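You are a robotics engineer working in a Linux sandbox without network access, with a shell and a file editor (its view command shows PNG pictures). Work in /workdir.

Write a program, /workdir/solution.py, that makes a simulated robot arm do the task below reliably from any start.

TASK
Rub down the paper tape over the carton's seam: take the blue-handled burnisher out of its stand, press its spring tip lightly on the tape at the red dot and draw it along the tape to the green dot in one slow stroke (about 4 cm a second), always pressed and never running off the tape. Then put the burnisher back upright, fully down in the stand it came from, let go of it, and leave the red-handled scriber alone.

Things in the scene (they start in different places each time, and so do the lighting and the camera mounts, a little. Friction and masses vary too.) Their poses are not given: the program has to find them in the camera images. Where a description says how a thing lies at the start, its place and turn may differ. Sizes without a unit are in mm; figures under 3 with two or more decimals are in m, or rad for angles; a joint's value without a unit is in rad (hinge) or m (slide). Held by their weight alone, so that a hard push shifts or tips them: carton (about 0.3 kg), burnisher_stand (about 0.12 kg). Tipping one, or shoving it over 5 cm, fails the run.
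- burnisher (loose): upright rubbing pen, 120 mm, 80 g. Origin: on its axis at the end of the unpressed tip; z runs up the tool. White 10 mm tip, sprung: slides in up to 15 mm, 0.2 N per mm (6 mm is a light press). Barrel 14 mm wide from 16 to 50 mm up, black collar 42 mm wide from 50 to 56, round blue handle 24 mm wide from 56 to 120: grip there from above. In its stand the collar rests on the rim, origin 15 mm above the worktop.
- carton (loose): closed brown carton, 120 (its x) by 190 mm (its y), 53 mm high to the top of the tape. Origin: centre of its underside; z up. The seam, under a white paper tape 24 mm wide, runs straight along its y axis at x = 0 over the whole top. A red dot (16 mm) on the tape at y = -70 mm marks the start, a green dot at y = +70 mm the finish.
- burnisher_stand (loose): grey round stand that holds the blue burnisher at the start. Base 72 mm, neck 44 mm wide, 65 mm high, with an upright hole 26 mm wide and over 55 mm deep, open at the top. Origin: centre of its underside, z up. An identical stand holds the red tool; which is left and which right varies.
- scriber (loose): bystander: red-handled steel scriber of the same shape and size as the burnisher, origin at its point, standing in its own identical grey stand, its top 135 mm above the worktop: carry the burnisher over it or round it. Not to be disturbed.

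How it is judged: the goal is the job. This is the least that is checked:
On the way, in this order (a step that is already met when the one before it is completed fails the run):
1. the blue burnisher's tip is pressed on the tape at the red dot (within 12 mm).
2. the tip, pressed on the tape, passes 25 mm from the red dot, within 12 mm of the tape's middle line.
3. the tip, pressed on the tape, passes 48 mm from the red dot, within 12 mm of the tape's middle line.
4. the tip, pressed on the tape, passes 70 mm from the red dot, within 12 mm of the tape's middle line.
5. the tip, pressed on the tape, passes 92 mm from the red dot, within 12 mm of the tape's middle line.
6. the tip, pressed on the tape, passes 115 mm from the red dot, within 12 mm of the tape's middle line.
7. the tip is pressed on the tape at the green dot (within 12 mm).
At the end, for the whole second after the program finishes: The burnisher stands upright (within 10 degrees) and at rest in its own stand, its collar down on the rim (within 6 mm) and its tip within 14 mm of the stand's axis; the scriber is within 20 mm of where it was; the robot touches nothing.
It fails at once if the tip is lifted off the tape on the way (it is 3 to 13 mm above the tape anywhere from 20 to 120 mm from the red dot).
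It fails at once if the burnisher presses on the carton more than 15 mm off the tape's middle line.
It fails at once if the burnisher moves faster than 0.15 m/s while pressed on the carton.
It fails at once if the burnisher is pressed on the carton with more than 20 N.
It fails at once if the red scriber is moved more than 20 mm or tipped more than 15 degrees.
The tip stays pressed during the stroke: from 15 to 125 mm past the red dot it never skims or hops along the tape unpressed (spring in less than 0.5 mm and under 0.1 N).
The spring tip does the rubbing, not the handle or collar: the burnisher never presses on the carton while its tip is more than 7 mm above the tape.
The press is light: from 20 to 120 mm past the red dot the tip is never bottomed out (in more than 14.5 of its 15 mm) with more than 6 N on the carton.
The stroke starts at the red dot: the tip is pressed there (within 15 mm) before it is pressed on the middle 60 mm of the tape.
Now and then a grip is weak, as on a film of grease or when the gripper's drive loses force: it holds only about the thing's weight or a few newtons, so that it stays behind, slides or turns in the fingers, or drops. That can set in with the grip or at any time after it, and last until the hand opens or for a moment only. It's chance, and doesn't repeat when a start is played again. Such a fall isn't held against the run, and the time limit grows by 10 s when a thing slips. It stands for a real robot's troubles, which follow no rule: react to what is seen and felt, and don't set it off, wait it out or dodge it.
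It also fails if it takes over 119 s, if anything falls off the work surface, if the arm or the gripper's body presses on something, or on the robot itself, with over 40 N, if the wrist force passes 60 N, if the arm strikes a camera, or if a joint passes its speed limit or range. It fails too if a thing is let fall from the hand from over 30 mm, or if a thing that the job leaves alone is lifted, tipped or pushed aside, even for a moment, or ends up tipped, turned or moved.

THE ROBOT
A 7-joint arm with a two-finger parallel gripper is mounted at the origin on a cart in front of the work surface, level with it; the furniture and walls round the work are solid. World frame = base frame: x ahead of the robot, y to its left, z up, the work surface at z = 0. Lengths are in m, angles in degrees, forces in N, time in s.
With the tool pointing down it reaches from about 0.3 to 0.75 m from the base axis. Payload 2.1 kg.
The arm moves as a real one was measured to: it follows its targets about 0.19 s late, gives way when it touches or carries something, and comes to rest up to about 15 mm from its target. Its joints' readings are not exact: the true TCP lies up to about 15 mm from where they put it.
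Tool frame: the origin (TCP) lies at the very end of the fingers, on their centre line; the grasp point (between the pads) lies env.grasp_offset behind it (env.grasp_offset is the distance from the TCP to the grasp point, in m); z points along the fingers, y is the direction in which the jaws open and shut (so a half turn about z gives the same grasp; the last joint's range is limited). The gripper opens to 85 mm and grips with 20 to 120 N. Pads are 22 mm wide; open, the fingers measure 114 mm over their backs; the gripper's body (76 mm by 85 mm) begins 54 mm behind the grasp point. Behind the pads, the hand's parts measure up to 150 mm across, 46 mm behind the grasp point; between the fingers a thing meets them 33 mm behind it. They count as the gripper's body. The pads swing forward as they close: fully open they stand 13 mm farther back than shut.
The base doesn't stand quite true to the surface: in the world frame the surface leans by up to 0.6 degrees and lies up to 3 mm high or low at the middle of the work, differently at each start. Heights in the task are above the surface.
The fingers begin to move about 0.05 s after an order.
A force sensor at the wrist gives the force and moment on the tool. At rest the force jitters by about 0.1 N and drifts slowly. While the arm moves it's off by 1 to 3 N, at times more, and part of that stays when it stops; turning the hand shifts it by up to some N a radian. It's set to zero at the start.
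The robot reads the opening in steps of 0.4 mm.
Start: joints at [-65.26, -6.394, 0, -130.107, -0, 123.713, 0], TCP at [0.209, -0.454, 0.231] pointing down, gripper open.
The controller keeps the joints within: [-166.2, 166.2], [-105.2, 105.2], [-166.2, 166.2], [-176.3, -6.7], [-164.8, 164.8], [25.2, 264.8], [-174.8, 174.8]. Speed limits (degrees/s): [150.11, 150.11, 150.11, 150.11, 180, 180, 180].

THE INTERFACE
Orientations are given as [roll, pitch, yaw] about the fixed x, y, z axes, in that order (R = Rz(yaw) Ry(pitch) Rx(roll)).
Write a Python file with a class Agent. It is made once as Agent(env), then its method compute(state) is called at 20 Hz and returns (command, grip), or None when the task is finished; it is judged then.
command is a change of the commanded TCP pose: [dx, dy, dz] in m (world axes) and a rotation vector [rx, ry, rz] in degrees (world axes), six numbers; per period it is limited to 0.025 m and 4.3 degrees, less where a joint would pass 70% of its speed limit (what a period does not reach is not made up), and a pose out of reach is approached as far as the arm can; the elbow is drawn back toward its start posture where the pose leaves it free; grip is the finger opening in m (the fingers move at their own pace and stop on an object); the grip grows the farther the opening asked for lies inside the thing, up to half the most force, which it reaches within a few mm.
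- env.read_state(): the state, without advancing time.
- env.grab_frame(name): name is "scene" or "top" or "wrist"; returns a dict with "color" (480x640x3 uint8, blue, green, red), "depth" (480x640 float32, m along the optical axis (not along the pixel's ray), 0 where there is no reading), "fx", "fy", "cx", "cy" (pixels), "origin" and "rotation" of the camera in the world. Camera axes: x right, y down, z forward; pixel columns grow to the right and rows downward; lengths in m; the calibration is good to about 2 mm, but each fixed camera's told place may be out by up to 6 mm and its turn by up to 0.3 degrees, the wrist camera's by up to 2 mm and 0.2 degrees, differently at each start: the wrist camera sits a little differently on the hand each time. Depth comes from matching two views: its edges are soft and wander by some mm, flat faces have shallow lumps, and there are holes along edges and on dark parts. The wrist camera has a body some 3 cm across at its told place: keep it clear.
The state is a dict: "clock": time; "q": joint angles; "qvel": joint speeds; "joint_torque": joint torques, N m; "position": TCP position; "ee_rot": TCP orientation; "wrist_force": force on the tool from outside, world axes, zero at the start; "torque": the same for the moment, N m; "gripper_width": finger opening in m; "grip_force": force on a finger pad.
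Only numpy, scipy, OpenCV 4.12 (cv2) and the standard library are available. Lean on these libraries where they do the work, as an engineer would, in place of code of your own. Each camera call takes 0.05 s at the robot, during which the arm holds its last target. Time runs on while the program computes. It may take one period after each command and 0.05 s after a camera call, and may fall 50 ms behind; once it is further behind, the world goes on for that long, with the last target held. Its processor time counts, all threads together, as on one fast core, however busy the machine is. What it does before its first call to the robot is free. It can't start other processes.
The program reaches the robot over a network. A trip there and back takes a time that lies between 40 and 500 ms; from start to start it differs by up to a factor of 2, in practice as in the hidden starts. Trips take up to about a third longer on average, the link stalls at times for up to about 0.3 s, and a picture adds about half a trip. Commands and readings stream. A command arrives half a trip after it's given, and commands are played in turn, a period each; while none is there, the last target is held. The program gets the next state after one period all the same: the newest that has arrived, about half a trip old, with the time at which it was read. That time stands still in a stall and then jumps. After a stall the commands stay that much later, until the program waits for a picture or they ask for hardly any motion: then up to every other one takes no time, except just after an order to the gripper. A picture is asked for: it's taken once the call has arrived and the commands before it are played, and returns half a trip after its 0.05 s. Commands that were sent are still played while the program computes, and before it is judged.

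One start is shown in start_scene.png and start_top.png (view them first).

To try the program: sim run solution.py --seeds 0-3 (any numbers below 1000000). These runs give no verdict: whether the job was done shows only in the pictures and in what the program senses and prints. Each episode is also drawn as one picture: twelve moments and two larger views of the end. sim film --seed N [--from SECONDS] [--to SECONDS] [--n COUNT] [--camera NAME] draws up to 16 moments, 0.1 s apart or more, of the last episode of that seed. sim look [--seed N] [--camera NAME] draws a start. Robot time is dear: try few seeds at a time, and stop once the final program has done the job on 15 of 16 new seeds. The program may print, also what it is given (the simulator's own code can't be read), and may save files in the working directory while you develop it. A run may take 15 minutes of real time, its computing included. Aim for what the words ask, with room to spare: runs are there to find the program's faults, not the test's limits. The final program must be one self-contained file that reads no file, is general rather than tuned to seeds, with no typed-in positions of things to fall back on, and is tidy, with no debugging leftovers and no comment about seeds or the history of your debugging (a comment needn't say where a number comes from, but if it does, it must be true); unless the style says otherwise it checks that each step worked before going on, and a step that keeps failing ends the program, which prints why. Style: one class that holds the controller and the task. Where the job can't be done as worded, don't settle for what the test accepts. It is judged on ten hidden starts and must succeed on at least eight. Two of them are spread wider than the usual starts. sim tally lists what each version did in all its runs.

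View /workdir/start_scene.png

View /workdir/start_top.png

```bash
cd /workdir; ls -la; sim --help; sim run --help; sim look --help; sim film --help; nproc; python3 -V
```

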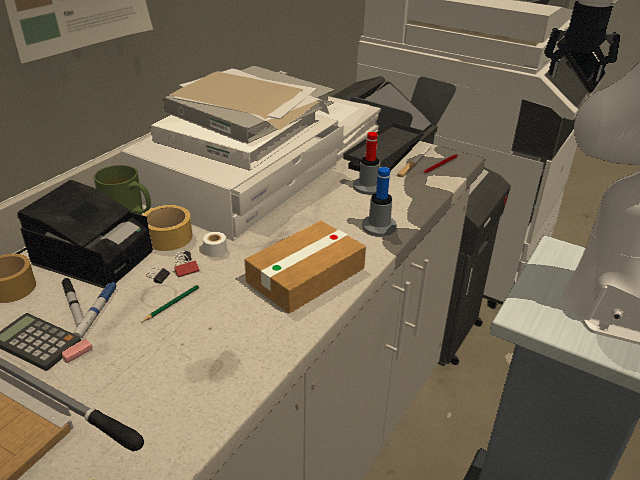

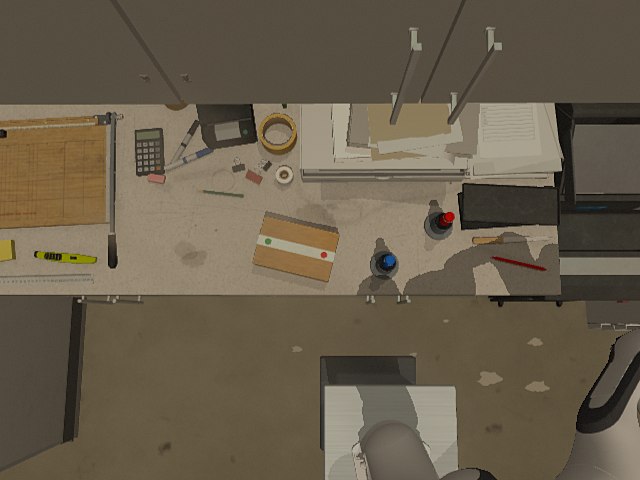

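```text
total 972
drwxr-xr-x  3 agent agent   4096 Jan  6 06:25 .
drwxr-xr-x 23 root  root    4096 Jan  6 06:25 ..
drwxr-xr-x  2 agent agent   4096 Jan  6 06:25 pics
-rw-r--r--  1 agent agent 563432 Jan  1  1970 start_scene.png
-rw-r--r--  1 agent agent 415236 Jan  1  1970 start_top.png
usage: sim [-h] {run,look,film,tally} ...

positional arguments:
  {run,look,film,tally}

options:
  -h, --help            show this help message and exit
usage: sim run [-h] [--seeds SEEDS] [--film] program

positional arguments:
  program

options:
  -h, --help     show this help message and exit
  --seeds SEEDS
  --film
usage: sim look [-h] [--seed SEED] [--camera CAMERA]

options:
  -h, --help       show this help message and exit
  --seed SEED
  --camera CAMERA
usage: sim film [-h] [--seed SEED] [--from START] [--to STOP] [--n N]
                [--camera CAMERA]

options:
  -h, --help       show this help message and exit
  --seed SEED
  --from START
  --to STOP
  --n N
  --camera CAMERA
4
Python 3.13.15
```

```bash
cd /workdir; mkdir -p d; cat > cap.py <<'E'
import numpy as np, pickle, time, os
class Agent:
    def __init__(s, env):
        s.env=env
        st=env.read_state(); print(st, env.grasp_offset, [a for a in dir(env) if a[0]!='_'])
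        fr={}
        for n in ("scene","top","wrist"):
            fr[n]=env.grab_frame(n); print(n, env.read_state()['clock'], {k:v for k,v in fr[n].items() if k not in('color','depth')})
        fr['st']=st
        pickle.dump(fr,open('/workdir/d/cap_%d.pkl'%(time.time()*1000),'wb'))
    def compute(s, st): return None
E
sim run cap.py --seeds 0-7 | tail -70; ls d pics
```

```text
  peaks (forces smoothed over 0.04 s; joint_speed as a share of its limit): {'wrist_N': 0.04, 'joint_speed': 0.0}
  printed:
    {'clock': 0.0, 'q': array([-6.52596940e+01, -6.37703083e+00,  2.26155564e-04, -1.30259199e+02,
            3.29360779e-04,  1.23719911e+02, -4.94582528e-04]), 'qvel': array([-0.12598882, -0.00602531,  0.1490933 ,  0.11638103,  0.07708553,
            0.10143793,  0.05961493]), 'joint_torque': array([  0.19587031, -27.10360425,   0.1406239 ,  23.25923903,
             0.68709862,   2.49386665,   0.07704654]), 'position': array([ 0.20878736, -0.45308931,  0.2299754 ]), 'ee_rot': array([-1.79999750e+02,  1.62257367e-01, -6.52591576e+01]), 'wrist_force': array([0., 0., 0.]), 'torque': array([ 0.00241454, -0.00552436,  0.00163444]), 'grip_force': 0.0, 'gripper_width': 0.08541} 0.0187 ['MotionError', 'grab_frame', 'grasp_offset', 'read_state']
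    scene 0.3083 {'fx': 605.4323940114581, 'fy': 605.4323940114581, 'cx': 316.72530559311485, 'cy': 230.45117698388097, 'origin': array([0.01382355, 0.97308001, 0.67284567]), 'rotation': array([-123.90628948,   -0.16955782, -147.56448107])}
    top 0.7083 {'fx': 544.7001513915428, 'fy': 544.7001513915428, 'cx': 320.3754040949499, 'cy': 233.21332745609485, 'origin': array([0.34532981, 0.16242031, 1.34468665]), 'rotation': array([-174.21926195,   -0.30142537,  -91.09825058])}
    wrist 1.1167 {'fx': 432.13133885062996, 'fy': 432.13133885062996, 'cx': 316.9294060332252, 'cy': 250.41746970774608, 'origin': array([ 0.18113181, -0.37167782,  0.37160216]), 'rotation': array([1.60920368e+02, 5.08293114e-02, 2.47057245e+01])}
seed 2: ran (3.03 s)
  peaks (forces smoothed over 0.04 s; joint_speed as a share of its limit): {'wrist_N': 0.08, 'joint_speed': 0.0}
  printed:
    {'clock': 0.0, 'q': array([-6.52580900e+01, -6.37664824e+00,  9.83939382e-04, -1.30257904e+02,
           -9.66100467e-04,  1.23720880e+02,  3.00518975e-04]), 'qvel': array([ 8.39745708e-02,  5.93943638e-02,  9.76925012e-02, -1.20920042e-01,
            7.62946953e-02,  2.50630464e-02,  4.78980272e-05]), 'joint_torque': array([ -0.13999895, -27.06018509,  -0.25880428,  23.25236162,
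             0.66872556,   2.49207832,   0.05091545]), 'position': array([ 0.20880781, -0.45309497,  0.22998377]), 'ee_rot': array([ 1.79999088e+02,  1.60375405e-01, -6.52568766e+01]), 'wrist_force': array([0., 0., 0.]), 'torque': array([ 0.00060809,  0.00317247, -0.00172784]), 'grip_force': 0.0, 'gripper_width': 0.08541} 0.0187 ['MotionError', 'grab_frame', 'grasp_offset', 'read_state']
    scene 0.3917 {'fx': 605.4323940114581, 'fy': 605.4323940114581, 'cx': 316.72530559311485, 'cy': 230.45117698388097, 'origin': array([-0.0137618 ,  0.94932935,  0.67934201]), 'rotation': array([-124.15052757,    0.18680428, -148.14730363])}
    top 0.9583 {'fx': 544.7001513915428, 'fy': 544.7001513915428, 'cx': 320.3754040949499, 'cy': 233.21332745609485, 'origin': array([0.31805883, 0.1446412 , 1.3714233 ]), 'rotation': array([-172.4760752 ,    0.77930046,  -91.67423557])}
    wrist 1.5417 {'fx': 432.13133885062996, 'fy': 432.13133885062996, 'cx': 316.9294060332252, 'cy': 250.41746970774608, 'origin': array([ 0.18112709, -0.37168077,  0.37159805]), 'rotation': array([1.60920468e+02, 5.08335902e-02, 2.47057293e+01])}
seed 3: ran (2.69 s)
  peaks (forces smoothed over 0.04 s; joint_speed as a share of its limit): {'wrist_N': 0.06, 'joint_speed': 0.0}
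  printed:
    {'clock': 0.0, 'q': array([-6.52592402e+01, -6.37790597e+00,  5.62238150e-04, -1.30258798e+02,
            1.93608883e-03,  1.23719351e+02,  6.76408227e-04]), 'qvel': array([ 0.01263894,  0.10336153, -0.02936799, -0.06843029, -0.00710701,
           -0.07943809,  0.0184721 ]), 'joint_torque': array([ -0.26482583, -27.2303286 ,  -0.40857484,  23.16504992,
             0.66287119,   2.49171079,   0.08313776]), 'position': array([ 0.20879899, -0.45308596,  0.22998534]), 'ee_rot': array([-1.79998457e+02,  1.61540720e-01, -6.52604328e+01]), 'wrist_force': array([0., 0., 0.]), 'torque': array([-0.00160698, -0.002234  , -0.00341617]), 'grip_force': 0.0, 'gripper_width': 0.08541} 0.0187 ['MotionError', 'grab_frame', 'grasp_offset', 'read_state']
    scene 0.3333 {'fx': 605.4323940114581, 'fy': 605.4323940114581, 'cx': 316.72530559311485, 'cy': 230.45117698388097, 'origin': array([-0.00973168,  0.96375629,  0.67452373]), 'rotation': array([-123.40470169,   -0.52887524, -147.32796875])}
    top 0.7917 {'fx': 544.7001513915428, 'fy': 544.7001513915428, 'cx': 320.3754040949499, 'cy': 233.21332745609485, 'origin': array([0.32217013, 0.14980301, 1.36322856]), 'rotation': array([-172.75967544,    0.40587863,  -90.70953292])}
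    wrist 1.2 {'fx': 432.13133885062996, 'fy': 432.13133885062996, 'cx': 316.9294060332252, 'cy': 250.41746970774608, 'origin': array([ 0.18113501, -0.37167202,  0.37160446]), 'rotation': array([1.60920148e+02, 5.09339634e-02, 2.47064974e+01])}
seed 4: ran (2.79 s)
  peaks (forces smoothed over 0.04 s; joint_speed as a share of its limit): {'wrist_N': 0.05, 'joint_speed': 0.0}
  printed:
    {'clock': 0.0, 'q': array([-6.52594059e+01, -6.37730645e+00,  6.45875681e-04, -1.30257550e+02,
            5.72577839e-04,  1.23719208e+02, -1.89455054e-03]), 'qvel': array([-0.04832026, -0.0254457 , -0.07590154,  0.06638927,  0.0588001 ,
           -0.01533291, -0.06752203]), 'joint_torque': array([  0.15730142, -27.2006226 ,   0.06037529,  23.21540836,
             0.65844414,   2.51426327,   0.0448959 ]), 'position': array([ 0.20879748, -0.45309492,  0.22998975]), 'ee_rot': array([-1.79999591e+02,  1.61035144e-01, -6.52571875e+01]), 'wrist_force': array([0., 0., 0.]), 'torque': array([ 0.00634525, -0.00455743,  0.00681408]), 'grip_force': 0.0, 'gripper_width': 0.08541} 0.0187 ['MotionError', 'grab_frame', 'grasp_offset', 'read_state']
    scene 0.3083 {'fx': 605.4323940114581, 'fy': 605.4323940114581, 'cx': 316.72530559311485, 'cy': 230.45117698388097, 'origin': array([0.00755266, 0.97773824, 0.69547146]), 'rotation': array([-124.22996679,   -0.74741389, -148.22637785])}
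    top 0.8833 {'fx': 544.7001513915428, 'fy': 544.7001513915428, 'cx': 320.3754040949499, 'cy': 233.21332745609485, 'origin': array([0.3442723 , 0.16225812, 1.34400551]), 'rotation': array([-172.55293998,   -0.37118317,  -91.87374893])}
    wrist 1.3667 {'fx': 432.13133885062996, 'fy': 432.13133885062996, 'cx': 316.9294060332252, 'cy': 250.41746970774608, 'origin': array([ 0.1811323 , -0.37167674,  0.37160305]), 'rotation': array([1.60920277e+02, 5.08279180e-02, 2.47057209e+01])}
seed 5: ran (2.84 s)
  peaks (forces smoothed over 0.04 s; joint_speed as a share of its limit): {'wrist_N': 0.05, 'joint_speed': 0.0}
  printed:
    {'clock': 0.0, 'q': array([-6.52591676e+01, -6.37754563e+00,  3.37669837e-04, -1.30259595e+02,
            8.00516495e-04,  1.23717724e+02, -2.26176683e-03]), 'qvel': array([-0.06977473, -0.14074136,  0.0431116 , -0.0367394 ,  0.05804644,
           -0.17757592, -0.08377669]), 'joint_torque': array([ -0.09379237, -27.02669757,  -0.20325469,  23.23903905,
             0.65380309,   2.49072726,   0.08756432]), 'position': array([ 0.20878843, -0.4530748 ,  0.22997343]), 'ee_rot': array([-1.79999366e+02,  1.64325756e-01, -6.52570148e+01]), 'wrist_force': array([0., 0., 0.]), 'torque': array([-0.00053625,  0.00143536,  0.0023009 ]), 'grip_force': 0.0, 'gripper_width': 0.08541} 0.0187 ['MotionError', 'grab_frame', 'grasp_offset', 'read_state']
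    scene 0.4667 {'fx': 605.4323940114581, 'fy': 605.4323940114581, 'cx': 316.72530559311485, 'cy': 230.45117698388097, 'origin': array([-8.78510782e-04,  9.76222335e-01,  6.74291774e-01]), 'rotation': array([-122.34324551,    0.83488093, -147.60623136])}
    top 0.9333 {'fx': 544.7001513915428, 'fy': 544.7001513915428, 'cx': 320.3754040949499, 'cy': 233.21332745609485, 'origin': array([0.31106558, 0.14830606, 1.36927386]), 'rotation': array([-171.92026061,    0.41404921,  -91.13166042])}
    wrist 1.4 {'fx': 432.13133885062996, 'fy': 432.13133885062996, 'cx': 316.9294060332252, 'cy': 250.41746970774608, 'origin': array([ 0.18112887, -0.3716814 ,  0.37159812]), 'rotation': array([1.60920580e+02, 5.08285262e-02, 2.47057258e+01])}
seed 6: ran (2.72 s)
  peaks (forces smoothed over 0.04 s; joint_speed as a share of its limit): {'wrist_N': 0.04, 'joint_speed': 0.0}
  printed:
    {'clock': 0.0, 'q': array([-6.52609890e+01, -6.37820354e+00,  2.96293909e-04, -1.30258615e+02,
           -1.35481352e-03,  1.23720650e+02, -2.07841317e-04]), 'qvel': array([ 0.01094129, -0.07084066, -0.0498667 ,  0.05397999,  0.01946736,
           -0.03285283,  0.0370624 ]), 'joint_torque': array([  0.16640602, -27.06445975,   0.06899914,  23.24855233,
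             0.64462351,   2.50214778,   0.05977689]), 'position': array([ 0.20877695, -0.4531052 ,  0.22999135]), 'ee_rot': array([ 1.79998843e+02,  1.59761291e-01, -6.52597347e+01]), 'wrist_force': array([0., 0., 0.]), 'torque': array([0.00279155, 0.00101588, 0.00129474]), 'grip_force': 0.0, 'gripper_width': 0.08541} 0.0187 ['MotionError', 'grab_frame', 'grasp_offset', 'read_state']
    scene 0.2667 {'fx': 605.4323940114581, 'fy': 605.4323940114581, 'cx': 316.72530559311485, 'cy': 230.45117698388097, 'origin': array([0.01478827, 0.98098961, 0.69937451]), 'rotation': array([-123.62827777,    0.8148181 , -149.22345563])}
    top 0.7417 {'fx': 544.7001513915428, 'fy': 544.7001513915428, 'cx': 320.3754040949499, 'cy': 233.21332745609485, 'origin': array([0.32837652, 0.13896404, 1.37464398]), 'rotation': array([-173.14607647,    0.20936911,  -88.64007312])}
    wrist 1.2917 {'fx': 432.13133885062996, 'fy': 432.13133885062996, 'cx': 316.9294060332252, 'cy': 250.41746970774608, 'origin': array([ 0.18113229, -0.37167828,  0.37160209]), 'rotation': array([1.60920422e+02, 5.08426800e-02, 2.47057357e+01])}
seed 7: ran (3.03 s)
  peaks (forces smoothed over 0.04 s; joint_speed as a share of its limit): {'wrist_N': 0.05, 'joint_speed': 0.0}
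  printed:
    {'clock': 0.0, 'q': array([-6.52605493e+01, -6.37662154e+00,  2.62513471e-04, -1.30260323e+02,
            5.81896842e-04,  1.23718127e+02, -2.71779286e-04]), 'qvel': array([ 0.00613374,  0.01425778,  0.12385521, -0.07929789,  0.06652905,
            0.08271547, -0.06796838]), 'joint_torque': array([ -0.17383993, -27.08075831,  -0.36654988,  23.27794033,
             0.65384791,   2.46363022,   0.07960339]), 'position': array([ 0.20877415, -0.45307576,  0.22996026]), 'ee_rot': array([-1.79999545e+02,  1.65574968e-01, -6.52603398e+01]), 'wrist_force': array([0., 0., 0.]), 'torque': array([-0.00340758,  0.002282  ,  0.00618209]), 'grip_force': 0.0, 'gripper_width': 0.08541} 0.0187 ['MotionError', 'grab_frame', 'grasp_offset', 'read_state']
    scene 0.4833 {'fx': 605.4323940114581, 'fy': 605.4323940114581, 'cx': 316.72530559311485, 'cy': 230.45117698388097, 'origin': array([-0.02495929,  0.95558158,  0.66915365]), 'rotation': array([-121.96241148,    1.08050517, -147.69524553])}
    top 0.9833 {'fx': 544.7001513915428, 'fy': 544.7001513915428, 'cx': 320.3754040949499, 'cy': 233.21332745609485, 'origin': array([0.3292383 , 0.15972325, 1.34093077]), 'rotation': array([-173.05620407,   -0.99568407,  -90.9052435 ])}
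    wrist 1.575 {'fx': 432.13133885062996, 'fy': 432.13133885062996, 'cx': 316.9294060332252, 'cy': 250.41746970774608, 'origin': array([ 0.18113322, -0.37167805,  0.37160126]), 'rotation': array([1.60920461e+02, 5.08616660e-02, 2.47059499e+01])}
8 run
d:
cap_1799216762820.pkl
cap_1799216763090.pkl
cap_1799216763688.pkl
cap_1799216764803.pkl
cap_1799216789476.pkl
cap_1799216789973.pkl
cap_1799216790601.pkl
cap_1799216792399.pkl

pics:
```

```bash
cd /workdir; cat > v.py <<'E'
import pickle,glob,cv2,numpy as np
F=[pickle.load(open(f,'rb')) for f in sorted(glob.glob('d/cap*'))]
cv2.imwrite('a.png',np.vstack([np.hstack([f['top']['color'][100:340,120:560] for f in F[i:i+4]]) for i in (0,4)]+[np.hstack([f['scene']['color'][100:340,120:560] for f in F[i:i+4]]) for i in (0,4)]))
f=F[0]
def dv(d,a,b): 
    im=cv2.applyColorMap(np.clip((d-a)/(b-a)*255,0,255).astype('u1'),cv2.COLORMAP_TURBO); im[d==0]=0; return im
cv2.imwrite('b.png',np.vstack([np.hstack([f[n]['color'] for n in('scene','top','wrist')]),np.hstack([dv(f['scene']['depth'],.8,1.6),dv(f['top']['depth'],1.15,1.45),dv(f['wrist']['depth'],0,1)])]))
E
python3 v.py
```

View /workdir/a.png

View /workdir/b.png

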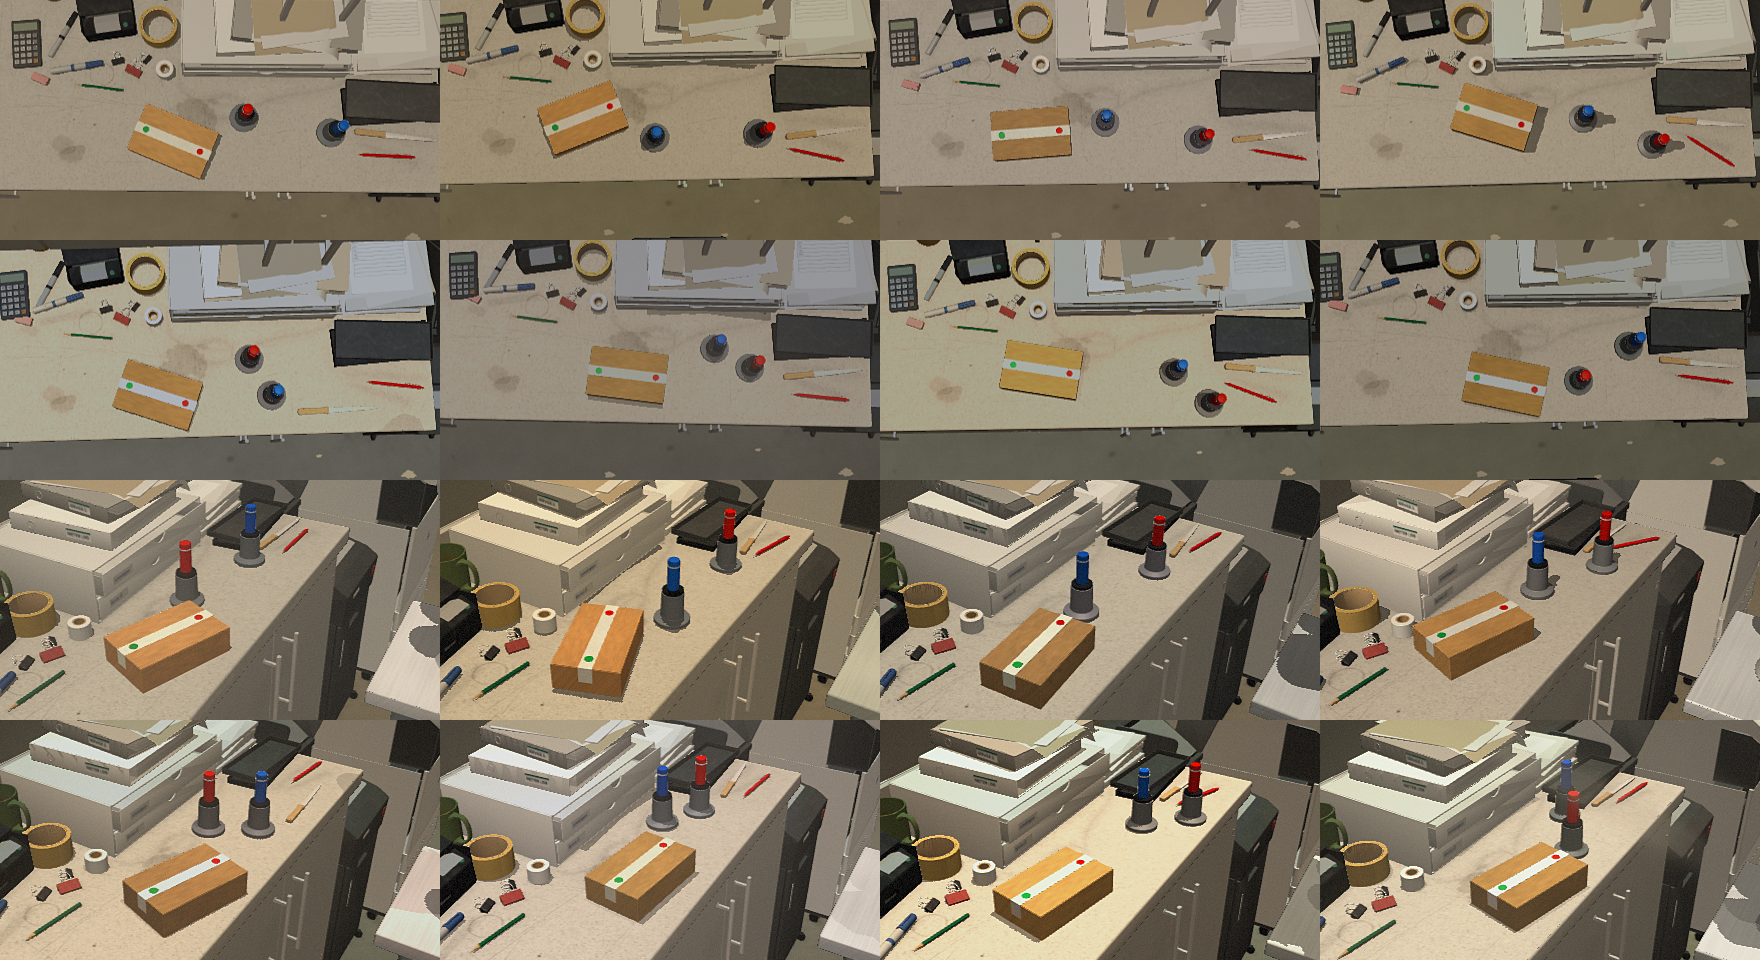

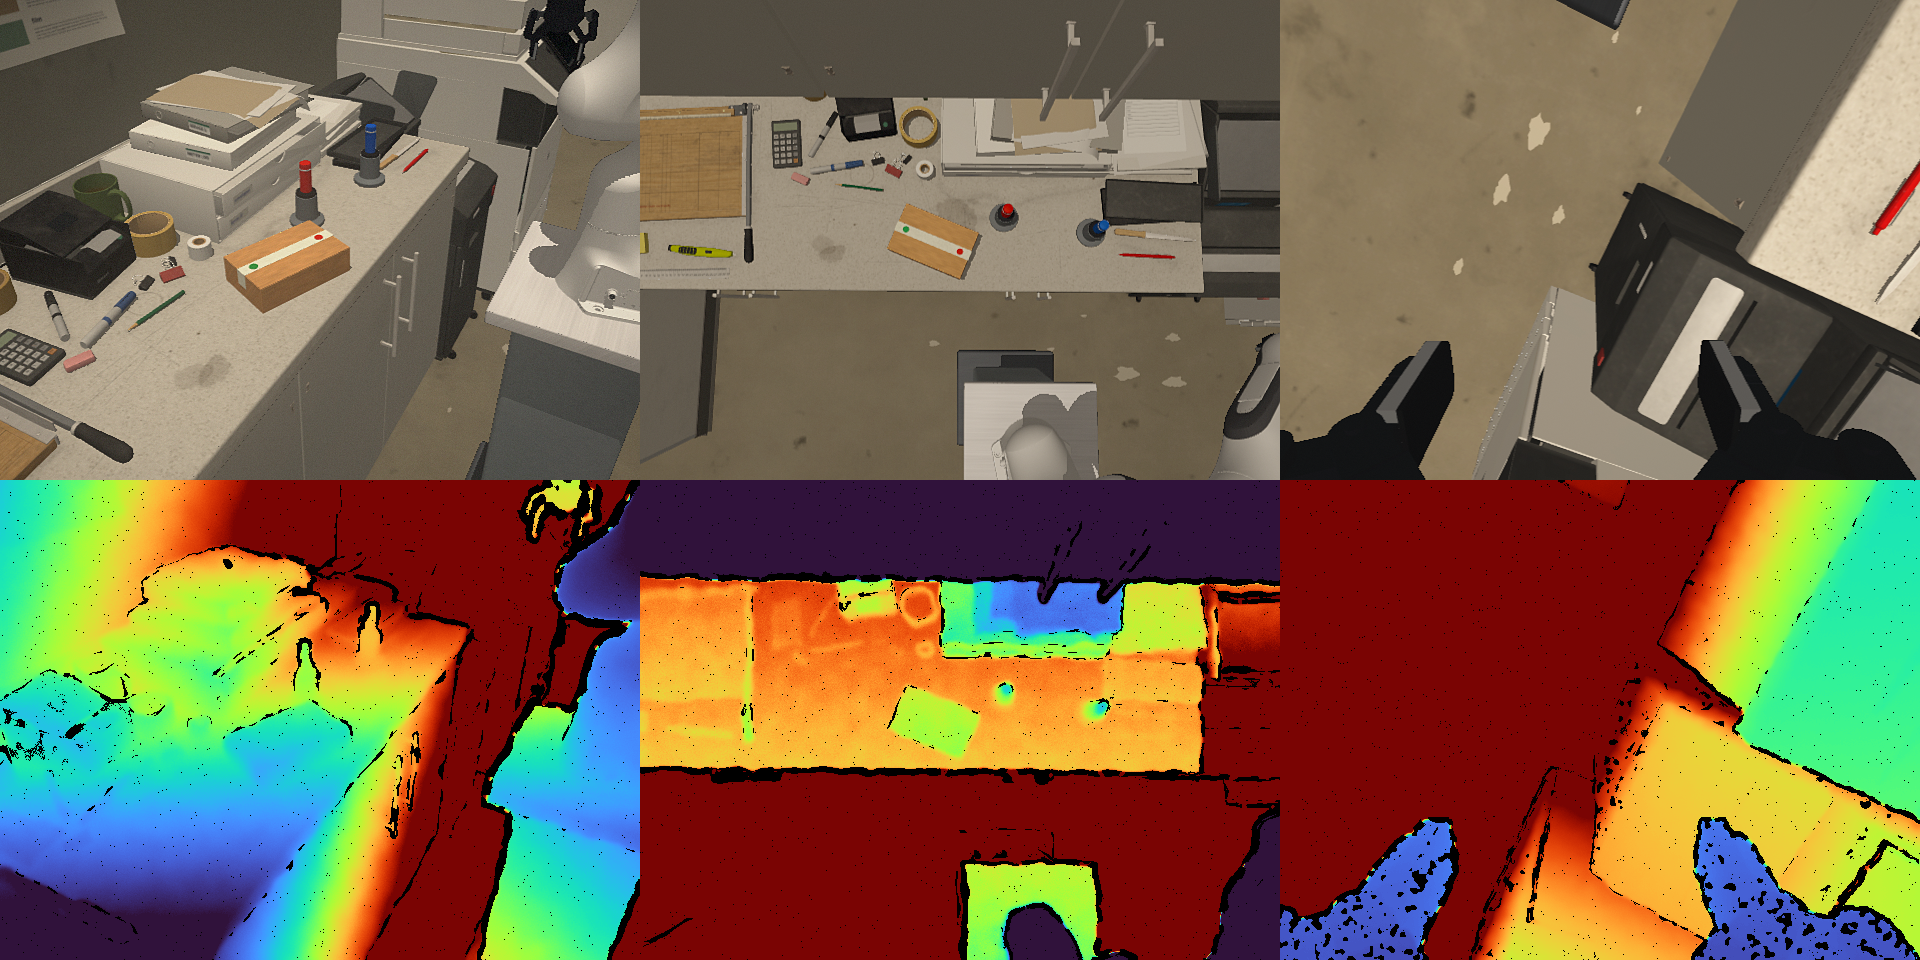

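```bash
cd /workdir; cat > g.py <<'E'
import pickle,glob,cv2,numpy as np
from scipy.spatial.transform import Rotation as R
np.set_printoptions(precision=4,suppress=True,linewidth=150)
def rot(e): return R.from_euler('xyz',e,degrees=True).as_matrix()
def cloud(f):
    v,u=np.mgrid[:480,:640]; d=f['depth']
    return np.dstack([(u-f['cx'])/f['fx']*d,(v-f['cy'])/f['fy']*d,d])@rot(f['rotation']).T+f['origin']
if __name__=='__main__':
  F=[pickle.load(open(f,'rb')) for f in sorted(glob.glob('d/cap*'))]
  st=F[0]['st'];w=F[0]['wrist'];Rt=rot(st['ee_rot'])
  print(Rt.T@(w['origin']-st['position']));print(Rt.T@rot(w['rotation']))
  for f in F:
   for n in('top','scene'):
    P=cloud(f[n]);h=cv2.cvtColor(f[n]['color'],cv2.COLOR_BGR2HSV);ok=(f[n]['depth']>0)&(P[...,0]>.25)&(P[...,0]<.8)&(P[...,2]>.035)&(P[...,2]<.16)&(h[...,1]>90)&(h[...,2]>40)
    out=[]
    for c,m in(('b',(h[...,0]>95)&(h[...,0]<130)),('r',(h[...,0]<7)|(h[...,0]>170)),('g',(h[...,0]>50)&(h[...,0]<90))):
        k,l,s,_=cv2.connectedComponentsWithStats((m&ok).astype('u1'))
        for i in range(1,k):
            if s[i,4]>10: print(n,c,s[i,4],np.median(P[l==i],0),np.median(h[l==i],0))
   print()
  f=F[0];H=np.zeros((500,700))
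  for n in('top','scene'):
    P=cloud(f[n])[f[n]['depth']>0];i=((.9-P[:,0])*500).astype(int);j=((.7-P[:,1])*500).astype(int);m=(i>=0)&(i<500)&(j>=0)&(j<700)
    np.maximum.at(H,(i[m],j[m]),P[m,2])
  cv2.imwrite('a.png',cv2.resize(cv2.applyColorMap((np.clip(H/.8,0,1)*255).astype('u1'),cv2.COLORMAP_TURBO),None,fx=2,fy=2))
  P=cloud(f['top']);print(P[100,400],P[90,300],P[85,300],P[115,405],P[30,430],P[170,380],P[150,380],P[130,420])
E
python3 g.py
```

View /workdir/a.png

```text
[-0.0859 -0.009  -0.1414]
[[ 0.0006  0.9441  0.3296]
 [-1.      0.0003  0.001 ]
 [ 0.0009 -0.3296  0.9441]]
top b 119 [ 0.516  -0.1479  0.1107] [107. 220.  88.]
top r 115 [0.553  0.064  0.1097] [  2. 254. 163.]
top r 29 [0.4652 0.1707 0.0584] [  2. 248. 181.]
top g 29 [0.5191 0.3014 0.0518] [ 67. 195. 133.]
scene b 30 [ 0.5036 -0.1542  0.1269] [110. 181. 105.]
scene b 179 [ 0.5048 -0.1507  0.0891] [110. 165. 102.]
scene r 42 [0.5452 0.0634 0.1267] [  2. 194. 134.]
scene r 211 [0.5412 0.0677 0.0893] [  3. 183. 130.]
scene r 35 [0.4525 0.1737 0.0566] [  2. 219. 205.]
scene g 37 [0.5049 0.3036 0.0588] [ 62. 157. 135.]

top b 94 [0.4705 0.1184 0.1163] [105. 207. 146.]
top r 31 [0.5441 0.2272 0.0469] [  1. 255. 183.]
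top r 114 [ 0.4746 -0.1347  0.1044] [  2.  255.   87.5]
top g 31 [0.4958 0.359  0.0423] [ 66. 215. 125.]
scene b 54 [0.4793 0.1127 0.1215] [107. 216. 101.]
scene b 227 [0.4746 0.1166 0.0885] [107. 221.  97.]
scene r 21 [ 0.4829 -0.146   0.1161] [  1. 243. 133.]
scene r 150 [ 0.4829 -0.1466  0.0778] [  2. 251. 133.]
scene r 33 [0.5529 0.2189 0.0461] [  1. 255. 226.]
scene g 41 [0.5036 0.3487 0.0457] [ 66. 227. 145.]

top b 97 [0.5194 0.0952 0.1191] [107. 186. 144.]
top r 33 [0.4977 0.2092 0.0505] [  2. 229. 186.]
top r 97 [ 0.473  -0.1307  0.1078] [  2. 236.  85.]
top g 30 [0.4878 0.3499 0.0461] [ 68.  186.  151.5]
scene b 66 [0.5239 0.102  0.127 ] [108.  226.   83.5]
scene b 176 [0.5191 0.1081 0.0893] [107.5 221.5  75. ]
scene r 19 [ 0.4782 -0.1259  0.1245] [  2. 234.  96.]
scene r 181 [ 0.4779 -0.1263  0.0864] [  2. 242.  95.]
scene r 35 [0.5023 0.213  0.0501] [  0. 255. 201.]
scene g 46 [0.4892 0.3556 0.0534] [ 68. 229. 156.]

top b 104 [0.5287 0.0007 0.1125] [107. 208. 140.]
top r 32 [0.5142 0.1554 0.058 ] [  2.  247.  172.5]
top r 118 [ 0.4584 -0.1664  0.109 ] [  2.  252.5 107. ]
top g 28 [0.5596 0.2888 0.0568] [ 66. 183. 137.]
scene b 61 [0.5288 0.0023 0.1171] [108. 224. 124.]
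scene b 216 [0.5201 0.0095 0.0852] [108. 224. 114.]
scene r 203 [ 0.4543 -0.166   0.0835] [  1. 255. 143.]
scene r 35 [0.508  0.1595 0.0457] [  1. 255. 183.]
scene g 11 [0.7695 0.3591 0.0552] [ 70. 101.  83.]
scene g 36 [0.5542 0.2905 0.0451] [ 67. 225. 125.]

top b 98 [ 0.4576 -0.0207  0.1197] [105.  205.5 157. ]
top r 108 [0.551  0.0289 0.1111] [  2. 235. 171.]
top r 32 [0.4431 0.1872 0.0485] [  2.5 213.  178. ]
top g 20 [0.7668 0.3559 0.0584] [ 77.  111.   93.5]
top g 31 [0.4902 0.3199 0.048 ] [ 67. 201. 154.]
scene b 31 [ 0.4699 -0.0254  0.1305] [110. 156.  92.]
scene b 181 [ 0.4629 -0.018   0.0959] [111. 135.  89.]
scene r 268 [0.5584 0.0309 0.101 ] [  3. 186. 118.]
scene r 36 [0.4494 0.1847 0.0572] [  2. 231. 224.]
scene g 38 [0.4933 0.319  0.0579] [ 62. 176. 156.]

top b 41 [ 0.5621 -0.0358  0.1224] [109. 159. 152.]
top r 101 [ 0.5129 -0.1252  0.1061] [  3. 182. 154.]
top r 29 [0.4782 0.1116 0.0557] [  3. 187. 158.]
top g 29 [0.4926 0.251  0.0546] [ 64. 151. 144.]
scene b 51 [ 0.5639 -0.0372  0.1322] [111. 163. 108.]
scene b 162 [ 0.5621 -0.0333  0.0948] [112. 150. 104.]
scene r 172 [ 0.5159 -0.1204  0.094 ] [  2. 194. 133.]
scene r 29 [0.4813 0.1161 0.0589] [  2. 230. 229.]
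scene g 34 [0.4962 0.2528 0.0588] [ 64.  177.5 164. ]

top b 96 [ 0.5021 -0.0792  0.1127] [106.  203.5 158. ]
top r 30 [0.4999 0.182  0.0484] [  3.  223.5 173. ]
top r 122 [ 0.4216 -0.1627  0.1031] [  3.  235.5  75. ]
top g 18 [0.7726 0.3542 0.0595] [ 73. 115.  91.]
top g 28 [0.5238 0.3196 0.0521] [ 66. 188. 162.]
scene b 41 [ 0.5094 -0.08    0.1272] [107. 222.  76.]
scene b 188 [ 0.5114 -0.0747  0.094 ] [108.  222.5  77. ]
scene r 43 [ 0.4344 -0.1691  0.1222] [  2. 255. 104.]
scene r 157 [ 0.432  -0.1631  0.0851] [  1. 255.  99.]
scene r 31 [0.5051 0.1859 0.0553] [  1. 255. 237.]
scene g 13 [0.7704 0.3585 0.0677] [ 70. 117. 115.]
scene g 38 [0.531  0.3193 0.0529] [ 67.  230.5 189. ]

top b 109 [ 0.5573 -0.1347  0.0999] [108. 221.  67.]
top r 89 [ 0.4686 -0.0072  0.1146] [  2. 227. 164.]
top r 34 [0.4479 0.1028 0.0462] [  2. 212. 165.]
top g 17 [0.7742 0.3573 0.0622] [ 70. 108.  83.]
top g 30 [0.4784 0.2408 0.0477] [ 68.  197.5 144. ]
scene r 77 [ 0.4775 -0.0271  0.1167] [  3. 177. 201.]
scene r 223 [ 0.4644 -0.0046  0.0803] [  4. 169. 112.]
scene r 28 [0.4391 0.1062 0.0517] [  2.  238.5 241. ]
scene g 37 [0.47   0.2412 0.0524] [ 65. 194. 185.]

[0.3347 0.1649 1.3508] [0.6323 0.1965 0.6279] [0.6321 0.1958 0.6454] [0.6057 0.0474 0.6021] [0.6213 0.0529 0.8143] [0.6568 0.0282 0.0848] [0.6777 0.038  0.1809] [ 0.7161 -0.0472  0.2036]
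```

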